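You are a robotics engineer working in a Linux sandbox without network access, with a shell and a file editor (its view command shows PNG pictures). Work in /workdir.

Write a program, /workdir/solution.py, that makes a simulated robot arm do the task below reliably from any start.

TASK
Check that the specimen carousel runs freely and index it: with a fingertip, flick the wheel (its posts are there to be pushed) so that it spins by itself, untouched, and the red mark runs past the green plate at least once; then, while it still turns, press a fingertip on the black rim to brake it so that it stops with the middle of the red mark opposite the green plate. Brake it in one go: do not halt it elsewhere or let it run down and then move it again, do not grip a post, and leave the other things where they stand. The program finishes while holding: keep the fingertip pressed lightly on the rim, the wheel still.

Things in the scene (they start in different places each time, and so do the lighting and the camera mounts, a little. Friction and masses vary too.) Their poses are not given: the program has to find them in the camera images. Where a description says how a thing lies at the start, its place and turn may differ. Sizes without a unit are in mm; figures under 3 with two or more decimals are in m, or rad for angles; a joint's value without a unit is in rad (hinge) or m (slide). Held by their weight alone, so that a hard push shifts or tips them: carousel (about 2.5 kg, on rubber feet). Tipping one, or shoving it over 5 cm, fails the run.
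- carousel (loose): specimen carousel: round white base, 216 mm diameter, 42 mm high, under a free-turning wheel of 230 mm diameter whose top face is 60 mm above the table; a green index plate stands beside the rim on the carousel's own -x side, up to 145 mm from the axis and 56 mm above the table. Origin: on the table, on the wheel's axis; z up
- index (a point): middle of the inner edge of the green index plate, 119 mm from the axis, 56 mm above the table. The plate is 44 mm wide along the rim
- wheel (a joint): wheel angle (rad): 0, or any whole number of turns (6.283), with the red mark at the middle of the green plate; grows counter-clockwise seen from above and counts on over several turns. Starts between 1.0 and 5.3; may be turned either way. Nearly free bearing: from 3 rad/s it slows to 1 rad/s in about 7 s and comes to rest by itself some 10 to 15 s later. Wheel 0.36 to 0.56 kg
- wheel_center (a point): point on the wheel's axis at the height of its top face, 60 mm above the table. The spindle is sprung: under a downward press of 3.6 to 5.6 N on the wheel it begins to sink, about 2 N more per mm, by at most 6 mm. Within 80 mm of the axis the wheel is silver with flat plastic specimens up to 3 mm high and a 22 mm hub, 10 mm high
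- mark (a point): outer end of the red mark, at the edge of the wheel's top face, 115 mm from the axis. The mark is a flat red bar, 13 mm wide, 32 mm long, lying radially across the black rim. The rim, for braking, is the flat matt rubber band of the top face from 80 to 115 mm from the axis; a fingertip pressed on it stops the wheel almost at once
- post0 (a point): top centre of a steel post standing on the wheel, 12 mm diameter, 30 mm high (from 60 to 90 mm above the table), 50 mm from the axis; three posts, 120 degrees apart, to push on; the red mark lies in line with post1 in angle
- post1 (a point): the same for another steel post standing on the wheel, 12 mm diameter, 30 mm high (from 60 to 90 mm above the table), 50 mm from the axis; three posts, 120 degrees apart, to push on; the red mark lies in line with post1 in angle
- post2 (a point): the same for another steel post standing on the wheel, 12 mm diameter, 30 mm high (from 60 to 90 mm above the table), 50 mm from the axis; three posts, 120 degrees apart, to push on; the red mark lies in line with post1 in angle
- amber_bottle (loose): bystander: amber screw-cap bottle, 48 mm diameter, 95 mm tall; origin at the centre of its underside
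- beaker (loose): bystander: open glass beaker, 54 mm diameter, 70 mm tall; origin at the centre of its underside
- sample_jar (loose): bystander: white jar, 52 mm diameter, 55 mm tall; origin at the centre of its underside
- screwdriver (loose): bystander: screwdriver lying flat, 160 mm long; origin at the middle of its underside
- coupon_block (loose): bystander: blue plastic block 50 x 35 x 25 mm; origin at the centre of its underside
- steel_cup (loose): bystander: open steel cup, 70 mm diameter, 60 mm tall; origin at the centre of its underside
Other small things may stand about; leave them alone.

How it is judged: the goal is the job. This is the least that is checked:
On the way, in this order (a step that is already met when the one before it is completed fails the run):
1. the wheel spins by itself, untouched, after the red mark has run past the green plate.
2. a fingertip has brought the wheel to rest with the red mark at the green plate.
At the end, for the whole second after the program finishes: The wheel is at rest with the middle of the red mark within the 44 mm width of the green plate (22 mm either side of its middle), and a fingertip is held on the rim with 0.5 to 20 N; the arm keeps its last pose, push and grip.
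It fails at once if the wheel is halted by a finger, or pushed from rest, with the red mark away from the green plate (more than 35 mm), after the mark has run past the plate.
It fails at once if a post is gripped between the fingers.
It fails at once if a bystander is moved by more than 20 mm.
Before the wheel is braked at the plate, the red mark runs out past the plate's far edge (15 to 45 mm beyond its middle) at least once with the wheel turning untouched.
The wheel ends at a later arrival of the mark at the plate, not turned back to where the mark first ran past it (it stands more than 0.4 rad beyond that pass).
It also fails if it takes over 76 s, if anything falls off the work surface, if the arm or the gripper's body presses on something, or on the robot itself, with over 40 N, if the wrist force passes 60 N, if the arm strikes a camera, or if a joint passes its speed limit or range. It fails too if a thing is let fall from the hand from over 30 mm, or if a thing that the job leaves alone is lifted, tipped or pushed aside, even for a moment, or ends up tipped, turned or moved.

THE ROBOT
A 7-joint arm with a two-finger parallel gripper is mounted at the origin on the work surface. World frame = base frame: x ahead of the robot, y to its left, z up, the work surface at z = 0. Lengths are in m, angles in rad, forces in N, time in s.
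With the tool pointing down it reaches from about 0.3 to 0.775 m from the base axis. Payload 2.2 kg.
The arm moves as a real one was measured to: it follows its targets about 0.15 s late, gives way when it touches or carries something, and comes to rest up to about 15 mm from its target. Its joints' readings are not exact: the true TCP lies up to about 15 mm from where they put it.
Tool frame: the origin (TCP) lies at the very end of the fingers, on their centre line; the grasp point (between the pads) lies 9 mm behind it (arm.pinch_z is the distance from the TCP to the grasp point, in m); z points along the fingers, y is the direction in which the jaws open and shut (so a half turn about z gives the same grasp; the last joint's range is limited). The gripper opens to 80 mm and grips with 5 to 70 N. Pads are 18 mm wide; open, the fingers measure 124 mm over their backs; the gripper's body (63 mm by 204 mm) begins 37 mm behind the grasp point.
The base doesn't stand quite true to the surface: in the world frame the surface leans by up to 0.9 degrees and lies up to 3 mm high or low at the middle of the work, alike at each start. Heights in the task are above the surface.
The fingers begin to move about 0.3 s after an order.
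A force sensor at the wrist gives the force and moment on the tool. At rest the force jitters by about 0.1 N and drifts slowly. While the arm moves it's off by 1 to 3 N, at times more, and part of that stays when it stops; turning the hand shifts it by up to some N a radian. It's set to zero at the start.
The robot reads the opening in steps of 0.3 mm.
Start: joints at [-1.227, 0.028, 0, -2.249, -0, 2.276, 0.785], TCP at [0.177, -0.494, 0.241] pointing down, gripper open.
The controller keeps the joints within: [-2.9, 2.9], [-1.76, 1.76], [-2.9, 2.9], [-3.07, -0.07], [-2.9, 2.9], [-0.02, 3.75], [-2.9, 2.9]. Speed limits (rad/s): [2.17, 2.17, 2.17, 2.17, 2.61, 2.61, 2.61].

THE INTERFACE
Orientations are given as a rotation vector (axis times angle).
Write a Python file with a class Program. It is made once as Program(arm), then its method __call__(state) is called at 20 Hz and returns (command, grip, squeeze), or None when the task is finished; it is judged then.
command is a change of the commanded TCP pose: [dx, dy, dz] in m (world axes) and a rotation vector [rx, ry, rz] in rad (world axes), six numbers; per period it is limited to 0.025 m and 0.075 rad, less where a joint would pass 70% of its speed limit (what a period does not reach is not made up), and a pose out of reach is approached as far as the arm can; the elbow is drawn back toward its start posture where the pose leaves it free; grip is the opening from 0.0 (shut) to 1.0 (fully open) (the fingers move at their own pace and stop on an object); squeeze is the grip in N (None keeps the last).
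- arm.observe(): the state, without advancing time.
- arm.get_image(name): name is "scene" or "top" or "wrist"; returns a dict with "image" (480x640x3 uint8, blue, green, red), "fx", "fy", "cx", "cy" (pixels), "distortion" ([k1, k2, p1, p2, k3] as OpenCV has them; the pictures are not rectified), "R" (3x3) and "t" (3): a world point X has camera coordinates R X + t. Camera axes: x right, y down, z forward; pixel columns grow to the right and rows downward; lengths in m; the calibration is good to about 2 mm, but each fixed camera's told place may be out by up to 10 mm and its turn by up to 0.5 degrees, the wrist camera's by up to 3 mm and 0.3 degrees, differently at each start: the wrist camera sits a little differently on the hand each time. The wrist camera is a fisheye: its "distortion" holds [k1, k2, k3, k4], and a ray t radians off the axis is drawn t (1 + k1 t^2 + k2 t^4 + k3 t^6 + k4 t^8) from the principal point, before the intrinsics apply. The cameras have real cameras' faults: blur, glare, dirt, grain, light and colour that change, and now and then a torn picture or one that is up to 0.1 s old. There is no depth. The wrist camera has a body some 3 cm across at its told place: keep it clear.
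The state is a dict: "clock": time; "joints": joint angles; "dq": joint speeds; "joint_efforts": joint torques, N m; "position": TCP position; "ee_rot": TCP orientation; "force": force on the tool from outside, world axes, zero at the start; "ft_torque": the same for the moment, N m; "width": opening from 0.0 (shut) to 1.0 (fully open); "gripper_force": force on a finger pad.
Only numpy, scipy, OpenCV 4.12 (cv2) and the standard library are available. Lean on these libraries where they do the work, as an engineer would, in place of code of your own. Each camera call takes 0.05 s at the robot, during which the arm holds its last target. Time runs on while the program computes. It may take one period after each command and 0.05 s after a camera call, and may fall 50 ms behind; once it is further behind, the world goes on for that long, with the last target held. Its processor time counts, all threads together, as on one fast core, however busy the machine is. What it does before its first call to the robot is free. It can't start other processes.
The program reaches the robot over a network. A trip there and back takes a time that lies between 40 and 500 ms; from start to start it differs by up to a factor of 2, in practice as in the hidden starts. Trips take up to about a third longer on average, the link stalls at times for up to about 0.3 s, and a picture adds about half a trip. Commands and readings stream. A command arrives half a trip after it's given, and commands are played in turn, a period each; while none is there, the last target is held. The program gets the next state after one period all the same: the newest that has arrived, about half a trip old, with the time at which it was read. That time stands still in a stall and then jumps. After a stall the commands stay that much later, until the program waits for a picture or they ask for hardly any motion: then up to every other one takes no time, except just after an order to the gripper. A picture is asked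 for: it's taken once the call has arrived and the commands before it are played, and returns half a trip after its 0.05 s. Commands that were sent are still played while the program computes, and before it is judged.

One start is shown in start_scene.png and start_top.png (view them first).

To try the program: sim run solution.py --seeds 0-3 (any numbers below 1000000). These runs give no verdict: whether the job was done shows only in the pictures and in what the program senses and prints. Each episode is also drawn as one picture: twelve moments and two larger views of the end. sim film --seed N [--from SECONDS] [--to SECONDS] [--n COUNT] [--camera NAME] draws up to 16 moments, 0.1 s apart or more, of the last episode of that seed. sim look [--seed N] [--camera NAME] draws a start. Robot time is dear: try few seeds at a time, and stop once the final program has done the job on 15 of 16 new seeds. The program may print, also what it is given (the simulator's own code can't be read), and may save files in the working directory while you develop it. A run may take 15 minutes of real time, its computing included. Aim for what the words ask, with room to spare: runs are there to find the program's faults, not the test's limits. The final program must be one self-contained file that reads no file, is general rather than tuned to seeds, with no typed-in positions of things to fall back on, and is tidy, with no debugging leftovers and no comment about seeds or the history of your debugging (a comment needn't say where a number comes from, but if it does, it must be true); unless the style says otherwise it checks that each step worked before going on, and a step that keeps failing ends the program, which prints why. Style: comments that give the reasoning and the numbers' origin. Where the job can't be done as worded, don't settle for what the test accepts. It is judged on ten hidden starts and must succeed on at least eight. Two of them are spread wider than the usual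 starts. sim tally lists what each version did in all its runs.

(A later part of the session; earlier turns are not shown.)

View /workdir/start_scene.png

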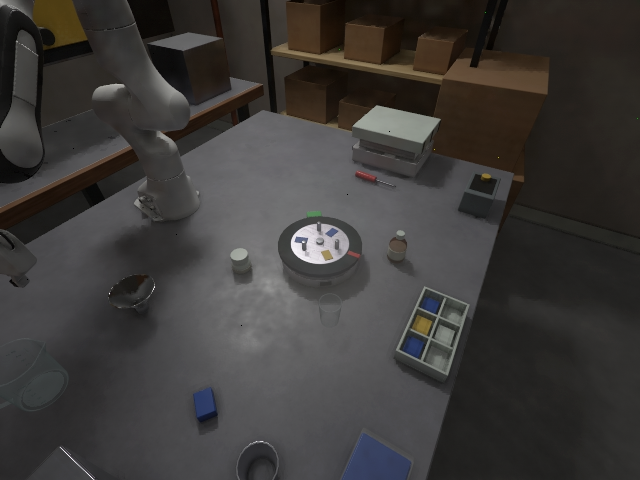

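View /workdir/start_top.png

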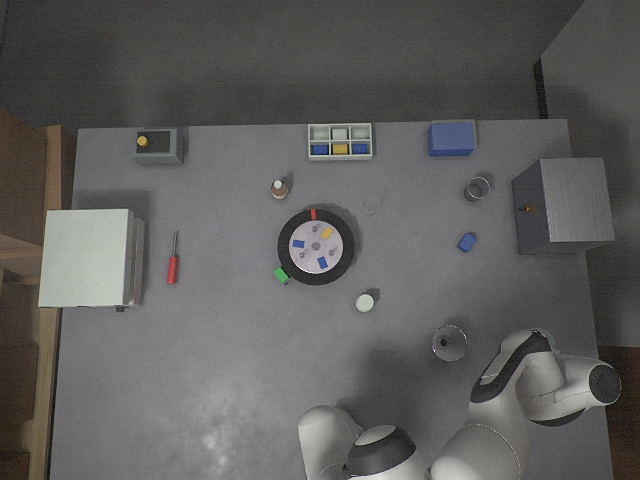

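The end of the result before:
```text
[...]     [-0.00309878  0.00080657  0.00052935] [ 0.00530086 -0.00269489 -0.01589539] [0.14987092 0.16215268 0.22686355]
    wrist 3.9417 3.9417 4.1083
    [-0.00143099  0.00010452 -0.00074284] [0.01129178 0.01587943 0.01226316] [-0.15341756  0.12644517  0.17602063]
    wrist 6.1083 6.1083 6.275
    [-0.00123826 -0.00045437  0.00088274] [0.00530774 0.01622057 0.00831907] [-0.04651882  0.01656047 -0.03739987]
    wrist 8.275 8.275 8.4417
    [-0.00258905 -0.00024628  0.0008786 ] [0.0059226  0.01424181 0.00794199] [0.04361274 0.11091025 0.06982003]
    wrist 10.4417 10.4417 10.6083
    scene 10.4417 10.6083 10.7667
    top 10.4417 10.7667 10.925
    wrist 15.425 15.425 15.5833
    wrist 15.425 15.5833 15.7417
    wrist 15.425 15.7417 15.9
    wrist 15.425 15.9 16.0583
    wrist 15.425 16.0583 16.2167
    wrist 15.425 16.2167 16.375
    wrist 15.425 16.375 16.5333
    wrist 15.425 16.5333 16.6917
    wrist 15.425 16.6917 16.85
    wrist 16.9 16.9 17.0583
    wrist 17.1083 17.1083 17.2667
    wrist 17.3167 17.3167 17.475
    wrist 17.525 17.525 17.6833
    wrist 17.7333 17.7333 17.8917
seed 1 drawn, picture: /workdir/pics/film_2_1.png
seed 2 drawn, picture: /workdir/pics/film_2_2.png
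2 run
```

```bash
cd /workdir; cat > dev/a1.py <<'E'
import pickle,glob,cv2,numpy as np
from scipy.spatial.transform import Rotation as Rot
np.set_printoptions(precision=4,suppress=True,linewidth=160)
rows=[]
for f in sorted(glob.glob('dev/p1_*.pkl')):
    log,ims,c=pickle.load(open(f,'rb'))
    rows+= [np.hstack([i[2]['image'] for i in ims[3:6]]),np.hstack([ims[i][2]['image'] for i in (6,7,9)])]
    for n,k,im,st in ims[:8]:
        R=Rot.from_rotvec(st['ee_rot']).as_matrix(); C=-im['R'].T@im['t']
        print(n,C,R.T@(C-st['position']),(im['R']@R).ravel())
    for n,st,p in log:
        if n>215 : print(n,st['clock'],round(st['clock']-n*.05,3),(st['position']*1000).round(1),(p*1000).round(1),st['force'].round(1))
    print(np.diff([l[1]['clock'] for l in log]).round(3))
cv2.imwrite('a.png',np.vstack(rows))
E
python3 dev/a1.py
```

View /workdir/a.png

```text
scene [ 0.8567 -0.5699  0.6939] [ 0.299  -0.6145 -0.4553] [-0.1691 -0.9856 -0.0046  0.6721 -0.1187  0.7309 -0.7209  0.1205  0.6824]
wrist [ 0.216  -0.559   0.3314] [ 0.0739 -0.015  -0.0921] [-0.0006  1.     -0.001  -0.9393 -0.0009 -0.3431 -0.3431  0.0007  0.9393]
top [0.2677 0.0202 1.3879] [-0.4572 -0.2588 -1.1469] [ 0.9277  0.3734  0.0017 -0.3662  0.9089  0.1997  0.073  -0.1859  0.9799]
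wrist [0.4525 0.1643 0.3326] [ 0.0738 -0.0149 -0.0921] [-0.0007  1.     -0.0012 -0.9394 -0.001  -0.3428 -0.3428  0.0009  0.9394]
wrist [0.4554 0.1652 0.2513] [ 0.0738 -0.015  -0.0919] [-0.0006  1.     -0.001  -0.9392 -0.0009 -0.3433 -0.3433  0.0007  0.9392]
wrist [0.4185 0.1652 0.2123] [ 0.0739 -0.015  -0.0921] [-0.0006  1.     -0.001  -0.9393 -0.0009 -0.3431 -0.3431  0.0007  0.9393]
wrist [0.4168 0.1644 0.182 ] [ 0.0739 -0.015  -0.0921] [-0.0007  1.     -0.001  -0.9393 -0.001  -0.3431 -0.3431  0.0007  0.9393]
scene [ 0.8567 -0.5699  0.6939] [ 0.4947  0.7259 -0.6107] [ 0.8778 -0.4786 -0.0194  0.3406  0.5953  0.7277 -0.3368 -0.6454  0.6856]
216 12.7917 1.992 [341.2 148.1  82.6] [344.5 150.   77. ] [-0.   0.5  0.2]
217 12.8417 1.992 [341.2 148.1  82.1] [344.5 150.   76.5] [0.3 0.6 0.1]
218 12.8917 1.992 [341.1 148.1  81.6] [344.5 150.   76. ] [0.3 0.5 0.1]
219 12.9417 1.992 [341.1 148.   81.1] [344.5 150.   75.5] [0.4 0.6 0.2]
220 12.9917 1.992 [341.  148.   80.6] [344.5 150.   75. ] [0.4 0.3 0.2]
221 13.0417 1.992 [341.  148.   80.1] [344.5 150.   74.5] [0.1 0.5 0.3]
222 13.0917 1.992 [341.  148.   79.6] [344.5 150.   74. ] [0.2 0.8 0. ]
223 13.1417 1.992 [340.9 148.   79.1] [344.5 150.   73.5] [0.2 0.7 0.3]
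224 13.1917 1.992 [340.9 148.   78.6] [344.5 150.   73. ] [0.1 0.5 0.1]
225 13.2417 1.992 [340.8 147.9  78.1] [344.5 150.   72.5] [0.3 0.5 0.2]
226 13.2917 1.992 [340.8 147.9  77.6] [344.5 150.   72. ] [0.3 0.7 0.1]
227 13.3417 1.992 [340.7 147.9  77.1] [344.5 150.   71.5] [0.4 0.5 0.1]
228 13.3917 1.992 [340.7 147.9  76.6] [344.5 150.   71. ] [ 0.1  0.6 -0. ]
229 13.4417 1.992 [340.6 147.9  76.1] [344.5 150.   70.5] [0.  0.3 0. ]
230 13.4917 1.992 [340.6 147.8  75.6] [344.5 150.   70. ] [0.1 0.5 0.1]
231 13.5417 1.992 [340.5 147.8  75.2] [344.5 150.   69.5] [0.2 0.5 0.2]
232 13.5917 1.992 [340.5 147.8  74.7] [344.5 150.   69. ] [0.2 0.3 0.1]
233 13.6417 1.992 [340.5 147.8  74.2] [344.5 150.   68.5] [ 0.3  0.5 -0.1]
234 13.6917 1.992 [340.4 147.8  73.7] [344.5 150.   68. ] [ 0.3  0.4 -0.1]
235 13.7417 1.992 [340.3 147.7  73.2] [344.5 150.   67.5] [0.4 0.4 0.2]
236 13.7917 1.992 [340.3 147.7  72.7] [344.5 150.   67. ] [ 0.3  0.5 -0.1]
237 13.8417 1.992 [340.3 147.7  72.2] [344.5 150.   66.5] [ 0.3  0.5 -0.3]
238 13.8917 1.992 [340.3 147.7  71.7] [344.5 150.   66. ] [ 0.3  0.4 -0.2]
239 13.9417 1.992 [340.3 147.7  71.3] [344.5 150.   65.5] [ 0.1  0.6 -0.1]
240 13.9917 1.992 [340.3 147.7  70.8] [344.5 150.   65. ] [0.3 0.5 0. ]
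241 14.0417 1.992 [340.3 147.7  70.3] [344.5 150.   64.5] [0.2 0.4 0.2]
242 14.0917 1.992 [340.3 147.7  69.8] [344.5 150.   64. ] [0.2 0.6 0.2]
243 14.1417 1.992 [340.3 147.7  69.3] [344.5 150.   63.5] [0.1 0.5 0.1]
244 14.1917 1.992 [340.3 147.7  68.8] [344.5 150.   63. ] [0.5 0.4 0.4]
245 14.2417 1.992 [340.3 147.7  68.3] [344.5 150.   62.5] [0.2 0.6 0.3]
246 14.2917 1.992 [340.3 147.7  67.8] [344.5 150.   62. ] [0.1 0.7 0.2]
247 14.3417 1.992 [340.3 147.7  67.3] [344.5 150.   61.5] [-0.   0.5  0.2]
248 14.3917 1.992 [340.3 147.7  66.8] [344.5 150.   61. ] [0.1 0.5 0.1]
249 14.4417 1.992 [340.3 147.8  66.3] [344.5 150.   60.5] [-0.   0.6 -0.2]
250 14.4917 1.992 [340.3 147.8  65.8] [344.5 150.   60. ] [ 0.1  0.7 -0.1]
251 14.5417 1.992 [340.3 147.8  65.3] [344.5 150.   59.5] [0.1 0.6 0.1]
252 14.5917 1.992 [340.3 147.8  64.8] [344.5 150.   59. ] [ 0.2  0.6 -0.1]
253 14.6417 1.992 [340.4 147.8  64.3] [344.5 150.   58.5] [0.2 0.7 0.2]
254 14.6917 1.992 [340.4 147.8  63.8] [344.5 150.   58. ] [ 0.2  0.4 -0. ]
255 14.7417 1.992 [340.4 147.8  63.3] [344.5 150.   57.5] [0.2 0.4 0.2]
256 14.7917 1.992 [340.4 147.8  62.8] [344.5 150.   57. ] [0.4 0.3 0.1]
257 14.8417 1.992 [340.4 147.8  62.3] [344.5 150.   56.5] [0.  0.6 0.7]
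258 14.8917 1.992 [340.3 147.8  61.9] [344.5 150.   56. ] [-0.2  0.4  1.2]
259 14.9417 1.992 [340.3 147.9  61.5] [344.5 150.   55.5] [-0.7  0.5  1.8]
260 14.9917 1.992 [340.3 148.   61.3] [344.5 150.   55. ] [-0.7  0.6  2.4]
261 15.0417 1.992 [340.3 148.1  61.2] [344.5 150.   54.5] [-0.7  0.5  2.6]
262 15.0917 1.992 [340.3 148.2  61.1] [344.5 150.   54. ] [-0.9  0.4  2.9]
263 15.1417 1.992 [340.3 148.3  61. ] [344.5 150.   53.5] [-1.   0.4  3.2]
264 15.1917 1.992 [340.3 148.3  60.8] [344.5 150.   53. ] [-1.2  0.4  3.3]
265 15.2417 1.992 [340.3 148.3  60.5] [344.5 150.   52.5] [-1.2  0.5  3.8]
266 15.2917 1.992 [340.2 148.4  60.3] [344.5 150.   52. ] [-1.3  0.6  4. ]
267 15.3417 1.992 [340.2 148.4  60. ] [344.5 150.   51.5] [-1.3  0.4  4.1]
268 15.3917 1.992 [340.2 148.4  59.7] [344.5 150.   51. ] [-1.3  0.4  4.8]
269 15.4417 1.992 [340.2 148.4  59.4] [344.5 150.   51. ] [-1.4  0.4  5.1]
270 15.4917 1.992 [340.2 148.5  59.1] [344.5 150.   51. ] [-1.5  0.4  5.3]
271 15.5417 1.992 [340.2 148.5  58.8] [344.5 150.   51. ] [-1.6  0.5  5.5]
272 15.5917 1.992 [340.2 148.5  58.5] [344.5 150.   51. ] [-1.7  0.5  5.7]
273 15.6417 1.992 [340.2 148.6  58.2] [344.5 150.   51. ] [-1.9  0.4  5.9]
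274 15.6917 1.992 [340.2 148.6  58. ] [344.5 150.   51. ] [-1.8  0.5  6.1]
275 15.7417 1.992 [340.2 148.6  57.8] [344.5 150.   51. ] [-1.9  0.6  6.3]
276 15.7917 1.992 [340.2 148.7  57.7] [344.5 150.   51. ] [-1.9  0.5  6.4]
277 15.8417 1.992 [340.2 148.7  57.7] [344.5 150.   51. ] [-2.1  0.4  6.5]
278 15.8917 1.992 [340.2 148.7  57.7] [344.5 150.   51. ] [-2.1  0.5  6.5]
279 15.9417 1.992 [340.2 148.7  57.7] [344.5 150.   51. ] [-2.   0.5  6.5]
280 15.9917 1.992 [340.2 148.7  57.7] [344.5 150.   51. ] [-2.   0.5  6.5]
281 16.0417 1.992 [340.2 148.7  57.7] [344.5 150.   51. ] [-2.1  0.5  6.4]
282 16.0917 1.992 [340.2 148.7  57.7] [344.5 150.   51. ] [-2.2  0.5  6.4]
283 16.1417 1.992 [340.2 148.7  57.7] [344.5 150.   51. ] [-2.1  0.5  6.5]
284 16.1917 1.992 [340.2 148.7  57.7] [344.5 150.   51. ] [-2.1  0.5  6.6]
285 16.2417 1.992 [340.2 148.7  57.7] [344.5 150.   51. ] [-2.2  0.5  6.6]
286 16.2917 1.992 [340.2 148.7  57.7] [344.5 150.   51. ] [-2.1  0.5  6.6]
287 16.3417 1.992 [340.2 148.7  57.7] [344.5 150.   51. ] [-2.1  0.5  6.5]
288 16.3917 1.992 [340.2 148.7  57.7] [344.5 150.   51. ] [-2.2  0.5  6.5]
289 16.4417 1.992 [340.2 148.7  57.7] [344.5 150.   51. ] [-2.1  0.5  6.5]
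290 18.5833 4.083 [340.2 148.7  57.7] [344.5 150.   51. ] [-2.1  0.5  6.6]
291 18.875 4.325 [340.2 148.7  57.7] [344.5 150.   51. ] [-2.3  0.5  6.5]
292 19.1583 4.558 [340.2 148.7  57.7] [344.5 150.   51. ] [-2.2  0.5  6.6]
293 19.4417 4.792 [340.2 148.7  57.7] [344.5 150.   51. ] [-2.2  0.6  6.5]
294 19.7333 5.033 [340.2 148.7  57.7] [344.5 150.   51. ] [-2.2  0.5  6.6]
295 20.025 5.275 [340.2 148.7  57.7] [344.5 150.   53.1] [-2.2  0.5  6.5]
296 20.075 5.275 [340.2 148.7  57.7] [344.5 150.   58. ] [-2.2  0.4  6.5]
297 20.125 5.275 [340.2 148.7  57.7] [344.5 150.   64. ] [-2.3  0.5  6.6]
298 20.175 5.275 [340.2 148.7  57.7] [344.5 150.   68.9] [-2.3  0.5  6.6]
299 20.225 5.275 [340.2 148.7  57.7] [344.5 150.   71. ] [-2.2  0.6  6.6]
300 20.275 5.275 [340.2 148.7  57.7] [344.5 150.   71. ] [-2.7  0.6  6.7]
301 20.325 5.275 [340.3 148.9  57.8] [344.5 150.   71. ] [-3.9  0.5  6.5]
302 20.375 5.275 [340.5 149.2  58.2] [344.5 150.   71. ] [-5.5  0.2  5.6]
303 20.425 5.275 [341.2 149.9  59.4] [344.5 150.   71. ] [-4.4  1.2  3.7]
304 20.475 5.275 [342.5 150.7  61.6] [344.5 150.   71. ] [-1.6  0.5  1.2]
305 20.525 5.275 [344.3 151.3  64.1] [344.5 150.   71. ] [0.4 1.  0.4]
306 20.575 5.275 [345.8 151.4  66.2] [344.5 150.   71. ] [0.2 0.2 0.4]
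307 20.625 5.275 [346.8 151.4  67.6] [344.5 150.   71. ] [ 0.1 -0.2  0.3]
308 20.675 5.275 [347.2 151.2  68.2] [344.5 150.   71. ] [0.2 0.3 0.4]
309 20.725 5.275 [347.3 151.2  68.3] [344.5 150.   71. ] [0.2 0.3 0.1]
310 20.775 5.275 [347.2 151.1  68.3] [344.5 150.   71. ] [0.  0.4 0.1]
311 20.825 5.275 [347.2 151.1  68.3] [344.5 150.   71. ] [0.1 0.4 0.2]
312 20.875 5.275 [347.1 151.1  68.3] [344.5 150.   71. ] [0.  0.3 0. ]
313 20.925 5.275 [347.1 151.1  68.3] [344.5 150.   71. ] [0.1 0.3 0.1]
314 20.975 5.275 [347.1 151.1  68.3] [344.5 150.   71. ] [0.1 0.3 0.1]
315 21.025 5.275 [347.1 151.1  68.3] [344.5 150.   71. ] [0.1 0.3 0. ]
316 21.075 5.275 [347.1 151.1  68.3] [344.5 150.   71. ] [0.  0.4 0.1]
317 21.125 5.275 [347.1 151.1  68.3] [344.5 150.   71. ] [0.1 0.4 0.1]
318 21.175 5.275 [347.1 151.1  68.2] [344.5 150.   71. ] [0.1 0.4 0. ]
319 21.225 5.275 [347.1 151.1  68.3] [344.5 150.   71. ] [ 0.   0.3 -0. ]
320 21.275 5.275 [347.2 151.1  68.3] [344.5 150.   71. ] [0.1 0.4 0.1]
[0.683 0.05  0.05  0.05  0.05  0.05  0.05  0.05  0.05  0.05  0.05  0.05  0.05  0.05  0.05  0.05  0.05  0.05  0.05  0.05  0.05  0.05  0.05  0.05  0.05  0.05
 0.05  0.05  0.05  0.05  0.05  0.05  0.05  0.05  0.05  0.05  0.05  0.05  0.05  0.05  0.05  0.05  0.05  0.05  0.05  0.05  0.05  0.05  0.05  0.05  0.05  0.05
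 0.05  0.05  0.05  0.05  0.05  0.05  0.05  0.05  0.05  0.05  0.05  0.05  0.05  0.05  0.05  0.05  0.05  0.05  0.283 0.05  0.05  0.05  0.05  0.05  0.05  0.05
 0.05  0.05  0.05  0.05  0.05  0.05  0.05  0.05  0.05  0.05  0.05  0.05  0.05  0.05  0.05  0.05  0.05  0.05  0.05  0.05  0.05  0.05  0.05  0.05  0.05  0.05
 0.05  0.05  0.05  0.05  0.05  0.05  0.292 0.05  0.05  0.05  0.05  0.05  0.05  0.05  0.05  0.05  0.05  0.05  0.05  0.05  0.05  0.05  0.05  0.05  0.05  0.05
 0.05  0.05  0.05  0.05  0.05  0.05  0.05  0.05  0.05  0.05  0.05  0.05  0.05  0.05  0.05  0.05  0.05  0.05  0.05  0.05  0.283 0.05  0.05  0.05  0.05  0.05
 0.05  0.05  0.05  0.05  0.05  0.05  0.05  0.05  0.05  0.05  0.05  0.05  0.05  0.05  0.05  0.05  0.05  0.05  0.05  0.05  0.05  0.05  0.05  0.05  0.05  0.05
 0.05  0.05  0.05  0.05  0.05  0.05  0.05  0.05  0.75  0.05  0.05  0.05  0.05  0.05  0.05  0.05  0.05  0.05  0.05  0.05  0.05  0.05  0.05  0.05  0.05  0.05
 0.05  0.05  0.05  0.05  0.05  0.05  0.05  0.05  0.05  0.05  0.05  0.05  0.05  0.05  0.05  0.05  0.05  0.05  0.05  0.05  0.05  0.05  0.05  0.05  0.05  0.05
 0.05  0.05  0.05  0.05  0.05  0.05  0.05  0.05  0.05  0.05  0.05  0.05  0.05  0.05  0.05  0.05  0.05  0.05  0.05  0.05  0.05  0.05  0.05  0.05  0.05  0.05
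 0.05  0.05  0.05  0.05  0.05  0.05  0.05  0.05  0.05  0.05  0.05  0.05  0.05  0.05  0.05  0.05  0.05  0.05  0.05  0.05  0.05  0.05  0.05  0.05  0.05  0.05
 0.05  0.05  2.142 0.292 0.283 0.283 0.292 0.292 0.05  0.05  0.05  0.05  0.05  0.05  0.05  0.05  0.05  0.05  0.05  0.05  0.05  0.05  0.05  0.05  0.05  0.05
 0.05  0.05  0.05  0.05  0.05  0.05  0.05 ]
scene [ 0.8702 -0.5401  0.7177] [ 0.2755 -0.6372 -0.479 ] [-0.1858 -0.9824  0.02    0.7077 -0.1197  0.6963 -0.6816  0.1435  0.7175]
wrist [ 0.216  -0.559   0.3314] [ 0.0739 -0.015  -0.0921] [-0.0007  1.     -0.001  -0.9393 -0.001  -0.3431 -0.3431  0.0007  0.9393]
top [0.2826 0.0353 1.3975] [-0.4664 -0.278  -1.1566] [ 0.9455  0.324  -0.0338 -0.3115  0.9295  0.1973  0.0953 -0.176   0.9798]
wrist [ 0.5647 -0.0118  0.3329] [ 0.0739 -0.0149 -0.0921] [-0.0012  1.     -0.0012 -0.9393 -0.0015 -0.343  -0.343   0.0007  0.9393]
wrist [ 0.5677 -0.011   0.2503] [ 0.0739 -0.015  -0.0921] [-0.0007  1.     -0.0003 -0.9393 -0.0008 -0.343  -0.343  -0.      0.9393]
wrist [ 0.5305 -0.0113  0.2118] [ 0.0739 -0.015  -0.0921] [-0.0007  1.     -0.0008 -0.9393 -0.0009 -0.343  -0.343   0.0005  0.9393]
wrist [ 0.529  -0.0112  0.182 ] [ 0.0739 -0.015  -0.0921] [-0.0007  1.     -0.0008 -0.9393 -0.0009 -0.3431 -0.3431  0.0006  0.9393]
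scene [ 0.8702 -0.5401  0.7177] [ 0.4032  0.5137 -0.6355] [ 0.8665 -0.4991  0.0098  0.3554  0.6307  0.6899 -0.3505 -0.5943  0.7238]
216 12.175 1.375 [453.3 -26.3  81.7] [456.5 -26.   77. ] [ 0.1  0.2 -0.1]
217 12.225 1.375 [453.3 -26.3  81.2] [456.5 -26.   76.5] [ 0.3 -0.1 -0. ]
218 12.275 1.375 [453.2 -26.3  80.7] [456.5 -26.   76. ] [ 0.1 -0.1  0.1]
219 12.325 1.375 [453.2 -26.3  80.2] [456.5 -26.   75.5] [0.1 0.1 0.1]
220 12.375 1.375 [453.2 -26.3  79.7] [456.5 -26.   75. ] [0.1 0.2 0. ]
221 12.425 1.375 [453.1 -26.3  79.2] [456.5 -26.   74.5] [0.  0.3 0.1]
222 12.475 1.375 [453.1 -26.3  78.7] [456.5 -26.   74. ] [-0.  -0.1  0. ]
223 12.525 1.375 [453.1 -26.3  78.2] [456.5 -26.   73.5] [ 0.2 -0.2 -0. ]
224 12.575 1.375 [453.  -26.3  77.7] [456.5 -26.   73. ] [ 0.2  0.1 -0.1]
225 12.625 1.375 [453.  -26.3  77.2] [456.5 -26.   72.5] [-0.1 -0.2  0.1]
226 12.675 1.375 [452.9 -26.3  76.7] [456.5 -26.   72. ] [-0.1 -0.   0.2]
227 12.725 1.375 [452.9 -26.3  76.2] [456.5 -26.   71.5] [ 0.3 -0.1  0.3]
228 12.775 1.375 [452.9 -26.3  75.7] [456.5 -26.   71. ] [0.1 0.3 0.1]
229 12.825 1.375 [452.8 -26.3  75.2] [456.5 -26.   70.5] [-0.   0.2  0.3]
230 12.875 1.375 [452.8 -26.3  74.8] [456.5 -26.   70. ] [-0.2  0.3  0.3]
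231 12.925 1.375 [452.7 -26.3  74.3] [456.5 -26.   69.5] [-0.2  0.1  0.1]
232 12.975 1.375 [452.7 -26.2  73.8] [456.5 -26.   69. ] [-0.   0.   0.1]
233 13.025 1.375 [452.6 -26.2  73.3] [456.5 -26.   68.5] [-0.1  0.1  0.2]
234 13.075 1.375 [452.6 -26.2  72.8] [456.5 -26.   68. ] [0.1 0.  0.1]
235 13.125 1.375 [452.6 -26.2  72.3] [456.5 -26.   67.5] [0.1 0.2 0.2]
236 13.175 1.375 [452.5 -26.2  71.8] [456.5 -26.   67. ] [-0.  -0.   0.1]
237 13.225 1.375 [452.5 -26.2  71.3] [456.5 -26.   66.5] [-0.1  0.1  0. ]
238 13.275 1.375 [452.4 -26.2  70.8] [456.5 -26.   66. ] [-0.   0.4  0.2]
239 13.325 1.375 [452.4 -26.2  70.3] [456.5 -26.   65.5] [ 0.1  0.2 -0. ]
240 13.375 1.375 [452.3 -26.2  69.8] [456.5 -26.   65. ] [ 0.2  0.  -0.1]
241 13.425 1.375 [452.3 -26.2  69.3] [456.5 -26.   64.5] [-0.1 -0.1  0.1]
242 13.475 1.375 [452.2 -26.2  68.8] [456.5 -26.   64. ] [0.1 0.  0. ]
243 13.525 1.375 [452.2 -26.2  68.3] [456.5 -26.   63.5] [0.  0.1 0.1]
244 13.575 1.375 [452.1 -26.2  67.9] [456.5 -26.   63. ] [-0.1  0.  -0.1]
245 13.625 1.375 [452.1 -26.2  67.4] [456.5 -26.   62.5] [-0.  -0.1  0.2]
246 13.675 1.375 [452.  -26.2  66.9] [456.5 -26.   62. ] [ 0.2  0.1 -0. ]
247 13.725 1.375 [452.  -26.2  66.4] [456.5 -26.   61.5] [-0.1  0.1 -0.1]
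248 13.775 1.375 [451.9 -26.2  65.9] [456.5 -26.   61. ] [0.2 0.2 0.1]
249 13.825 1.375 [451.9 -26.2  65.4] [456.5 -26.   60.5] [ 0.1 -0.2 -0.1]
250 13.875 1.375 [451.8 -26.2  64.9] [456.5 -26.   60. ] [0.1 0.1 0.1]
251 13.925 1.375 [451.8 -26.2  64.5] [456.5 -26.   59.5] [-0.3  0.2  1.3]
252 13.975 1.375 [451.8 -26.2  64.2] [456.5 -26.   59. ] [-0.7  0.1  1.9]
253 14.025 1.375 [451.8 -26.3  64.2] [456.5 -26.   58.5] [-0.9  0.1  2.1]
254 14.075 1.375 [451.8 -26.3  64.1] [456.5 -26.   58. ] [-0.8  0.   2.4]
255 14.125 1.375 [451.8 -26.4  64.1] [456.5 -26.   57.5] [-0.9 -0.   2.3]
256 14.175 1.375 [451.8 -26.4  63.9] [456.5 -26.   57. ] [-1.   0.1  2.9]
257 14.225 1.375 [451.8 -26.4  63.7] [456.5 -26.   56.5] [-1.3  0.   3.3]
258 14.275 1.375 [451.7 -26.4  63.5] [456.5 -26.   56. ] [-1.5  0.   3.8]
259 14.325 1.375 [451.7 -26.4  63.3] [456.5 -26.   55.5] [-1.6  0.2  4.3]
260 14.375 1.375 [451.7 -26.4  63.2] [456.5 -26.   55. ] [-1.8 -0.   4.8]
261 14.425 1.375 [451.7 -26.4  63.1] [456.5 -26.   55. ] [-1.9 -0.   5.3]
262 14.475 1.375 [451.7 -26.5  62.9] [456.5 -26.   55. ] [-2.1  0.   5.5]
263 14.525 1.375 [451.7 -26.5  62.8] [456.5 -26.   55. ] [-2.3  0.1  5.6]
264 14.575 1.375 [451.7 -26.5  62.6] [456.5 -26.   55. ] [-2.3  0.1  6. ]
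265 14.625 1.375 [451.7 -26.5  62.3] [456.5 -26.   55. ] [-2.3  0.2  6.3]
266 14.675 1.375 [451.7 -26.5  62.2] [456.5 -26.   55. ] [-2.3  0.2  6.4]
267 14.725 1.375 [451.7 -26.5  62.1] [456.5 -26.   55. ] [-2.3  0.1  6.5]
268 14.775 1.375 [451.7 -26.5  62.1] [456.5 -26.   55. ] [-2.5  0.1  6.6]
269 14.825 1.375 [451.7 -26.5  62.1] [456.5 -26.   55. ] [-2.5  0.   6.5]
270 14.875 1.375 [451.7 -26.5  62.1] [456.5 -26.   55. ] [-2.4  0.1  6.5]
271 14.925 1.375 [451.7 -26.5  62.1] [456.5 -26.   55. ] [-2.5  0.1  6.5]
272 14.975 1.375 [451.7 -26.5  62.1] [456.5 -26.   55. ] [-2.4 -0.   6.5]
273 15.025 1.375 [451.7 -26.5  62.1] [456.5 -26.   55. ] [-2.5  0.1  6.4]
274 15.075 1.375 [451.7 -26.5  62.1] [456.5 -26.   55. ] [-2.4  0.1  6.5]
275 15.125 1.375 [451.7 -26.5  62.1] [456.5 -26.   55. ] [-2.4  0.1  6.5]
276 15.175 1.375 [451.7 -26.5  62.1] [456.5 -26.   55. ] [-2.5  0.2  6.4]
277 15.225 1.375 [451.7 -26.5  62.1] [456.5 -26.   55. ] [-2.4  0.1  6.5]
278 15.275 1.375 [451.7 -26.5  62.1] [456.5 -26.   55. ] [-2.5  0.1  6.5]
279 15.325 1.375 [451.7 -26.5  62.1] [456.5 -26.   55. ] [-2.4  0.2  6.6]
280 15.375 1.375 [451.7 -26.5  62.1] [456.5 -26.   55. ] [-2.5  0.2  6.5]
281 15.425 1.375 [451.7 -26.5  62.1] [456.5 -26.   55. ] [-2.4  0.1  6.6]
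282 16.9 2.8 [451.7 -26.5  62.1] [456.5 -26.   55. ] [-2.4  0.1  6.5]
283 17.1083 2.958 [451.7 -26.5  62.1] [456.5 -26.   55. ] [-2.4  0.1  6.5]
284 17.3167 3.117 [451.7 -26.5  62.1] [456.5 -26.   55. ] [-2.4  0.1  6.5]
285 17.525 3.275 [451.7 -26.5  62.1] [456.5 -26.   55. ] [-2.5  0.1  6.4]
286 17.7333 3.433 [451.7 -26.5  62.1] [456.5 -26.   55. ] [-2.4  0.1  6.6]
287 17.9417 3.592 [451.7 -26.5  62.1] [456.5 -26.   57.1] [-2.4  0.1  6.6]
288 17.9917 3.592 [451.7 -26.5  62.1] [456.5 -26.   62. ] [-2.5  0.1  6.5]
289 18.0417 3.592 [451.7 -26.5  62.1] [456.5 -26.   68. ] [-2.5  0.1  6.5]
290 18.0917 3.592 [451.7 -26.5  62.1] [456.5 -26.   72.9] [-2.3  0.1  6.5]
291 18.1417 3.592 [451.7 -26.5  62.1] [456.5 -26.   75. ] [-2.5  0.2  6.5]
292 18.1917 3.592 [451.8 -26.5  62.2] [456.5 -26.   75. ] [-3.9  0.   6.4]
293 18.2417 3.592 [452.1 -26.7  62.6] [456.5 -26.   75. ] [-5.9  0.1  5.6]
294 18.2917 3.592 [452.9 -26.9  63.9] [456.5 -26.   75. ] [-3.5  0.1  2.9]
295 18.3417 3.592 [454.5 -27.1  66.2] [456.5 -26.   75. ] [ 0.4 -0.3 -0.4]
296 18.3917 3.592 [456.4 -27.1  68.7] [456.5 -26.   75. ] [ 0.3 -0.6 -0. ]
297 18.4417 3.592 [457.7 -27.   70.7] [456.5 -26.   75. ] [0.4 0.4 0.8]
298 18.4917 3.592 [458.4 -26.9  71.9] [456.5 -26.   75. ] [0.2 0.3 0.2]
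299 18.5417 3.592 [458.7 -26.7  72.3] [456.5 -26.   75. ] [-0.1  0.2  0.1]
300 18.5917 3.592 [458.7 -26.7  72.3] [456.5 -26.   75. ] [-0.3  0.2 -0.4]
301 18.6417 3.592 [458.7 -26.7  72.3] [456.5 -26.   75. ] [-0.1  0.2 -0.2]
302 18.6917 3.592 [458.7 -26.7  72.3] [456.5 -26.   75. ] [0.1 0.1 0.1]
303 18.7417 3.592 [458.7 -26.7  72.4] [456.5 -26.   75. ] [ 0.1  0.3 -0.1]
304 18.7917 3.592 [458.7 -26.7  72.3] [456.5 -26.   75. ] [-0.2  0.2 -0.2]
305 18.8417 3.592 [458.7 -26.7  72.3] [456.5 -26.   75. ] [ 0.1  0.2 -0.2]
306 18.8917 3.592 [458.7 -26.7  72.4] [456.5 -26.   75. ] [0.  0.2 0. ]
307 18.9417 3.592 [458.7 -26.7  72.3] [456.5 -26.   75. ] [-0.   0.3 -0.1]
308 18.9917 3.592 [458.7 -26.7  72.4] [456.5 -26.   75. ] [-0.1  0.3 -0.2]
309 19.0417 3.592 [458.7 -26.7  72.3] [456.5 -26.   75. ] [-0.1  0.1 -0.1]
310 19.0917 3.592 [458.7 -26.7  72.4] [456.5 -26.   75. ] [-0.1  0.1 -0. ]
311 19.1417 3.592 [458.7 -26.7  72.4] [456.5 -26.   75. ] [-0.2  0.1 -0.1]
312 19.1917 3.592 [458.7 -26.7  72.4] [456.5 -26.   75. ] [-0.1  0.2 -0.1]
[0.492 0.05  0.05  0.05  0.05  0.05  0.05  0.05  0.05  0.05  0.05  0.05  0.05  0.05  0.05  0.05  0.05  0.05  0.05  0.05  0.05  0.05  0.05  0.05  0.05  0.05
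 0.05  0.05  0.05  0.05  0.05  0.05  0.05  0.05  0.05  0.05  0.05  0.05  0.05  0.05  0.05  0.05  0.05  0.05  0.05  0.05  0.05  0.05  0.05  0.05  0.05  0.05
 0.05  0.05  0.05  0.05  0.05  0.05  0.05  0.05  0.05  0.05  0.05  0.05  0.05  0.05  0.05  0.05  0.05  0.05  0.217 0.05  0.05  0.05  0.05  0.05  0.05  0.05
 0.05  0.05  0.05  0.05  0.05  0.05  0.05  0.05  0.05  0.05  0.05  0.05  0.05  0.05  0.05  0.05  0.05  0.05  0.05  0.05  0.05  0.05  0.05  0.05  0.05  0.05
 0.05  0.05  0.05  0.05  0.05  0.05  0.217 0.05  0.05  0.05  0.05  0.05  0.05  0.05  0.05  0.05  0.05  0.05  0.05  0.05  0.05  0.05  0.05  0.05  0.05  0.05
 0.05  0.05  0.05  0.05  0.05  0.05  0.05  0.05  0.05  0.05  0.05  0.05  0.05  0.05  0.05  0.05  0.05  0.05  0.05  0.05  0.217 0.05  0.05  0.05  0.05  0.05
 0.05  0.05  0.05  0.05  0.05  0.05  0.05  0.05  0.05  0.05  0.05  0.05  0.05  0.05  0.05  0.05  0.05  0.05  0.05  0.05  0.05  0.05  0.05  0.05  0.05  0.05
 0.05  0.05  0.05  0.05  0.05  0.05  0.05  0.05  0.533 0.05  0.05  0.05  0.05  0.05  0.05  0.05  0.05  0.05  0.05  0.05  0.05  0.05  0.05  0.05  0.05  0.05
 0.05  0.05  0.05  0.05  0.05  0.05  0.05  0.05  0.05  0.05  0.05  0.05  0.05  0.05  0.05  0.05  0.05  0.05  0.05  0.05  0.05  0.05  0.05  0.05  0.05  0.05
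 0.05  0.05  0.05  0.05  0.05  0.05  0.05  0.05  0.05  0.05  0.05  0.05  0.05  0.05  0.05  0.05  0.05  0.05  0.05  0.05  0.05  0.05  0.05  0.05  0.05  0.05
 0.05  0.05  0.05  0.05  0.05  0.05  0.05  0.05  0.05  0.05  0.05  0.05  0.05  0.05  0.05  0.05  0.05  0.05  0.05  0.05  1.475 0.208 0.208 0.208 0.208 0.208
 0.05  0.05  0.05  0.05  0.05  0.05  0.05  0.05  0.05  0.05  0.05  0.05  0.05  0.05  0.05  0.05  0.05  0.05  0.05  0.05  0.05  0.05  0.05  0.05  0.05 ]
```

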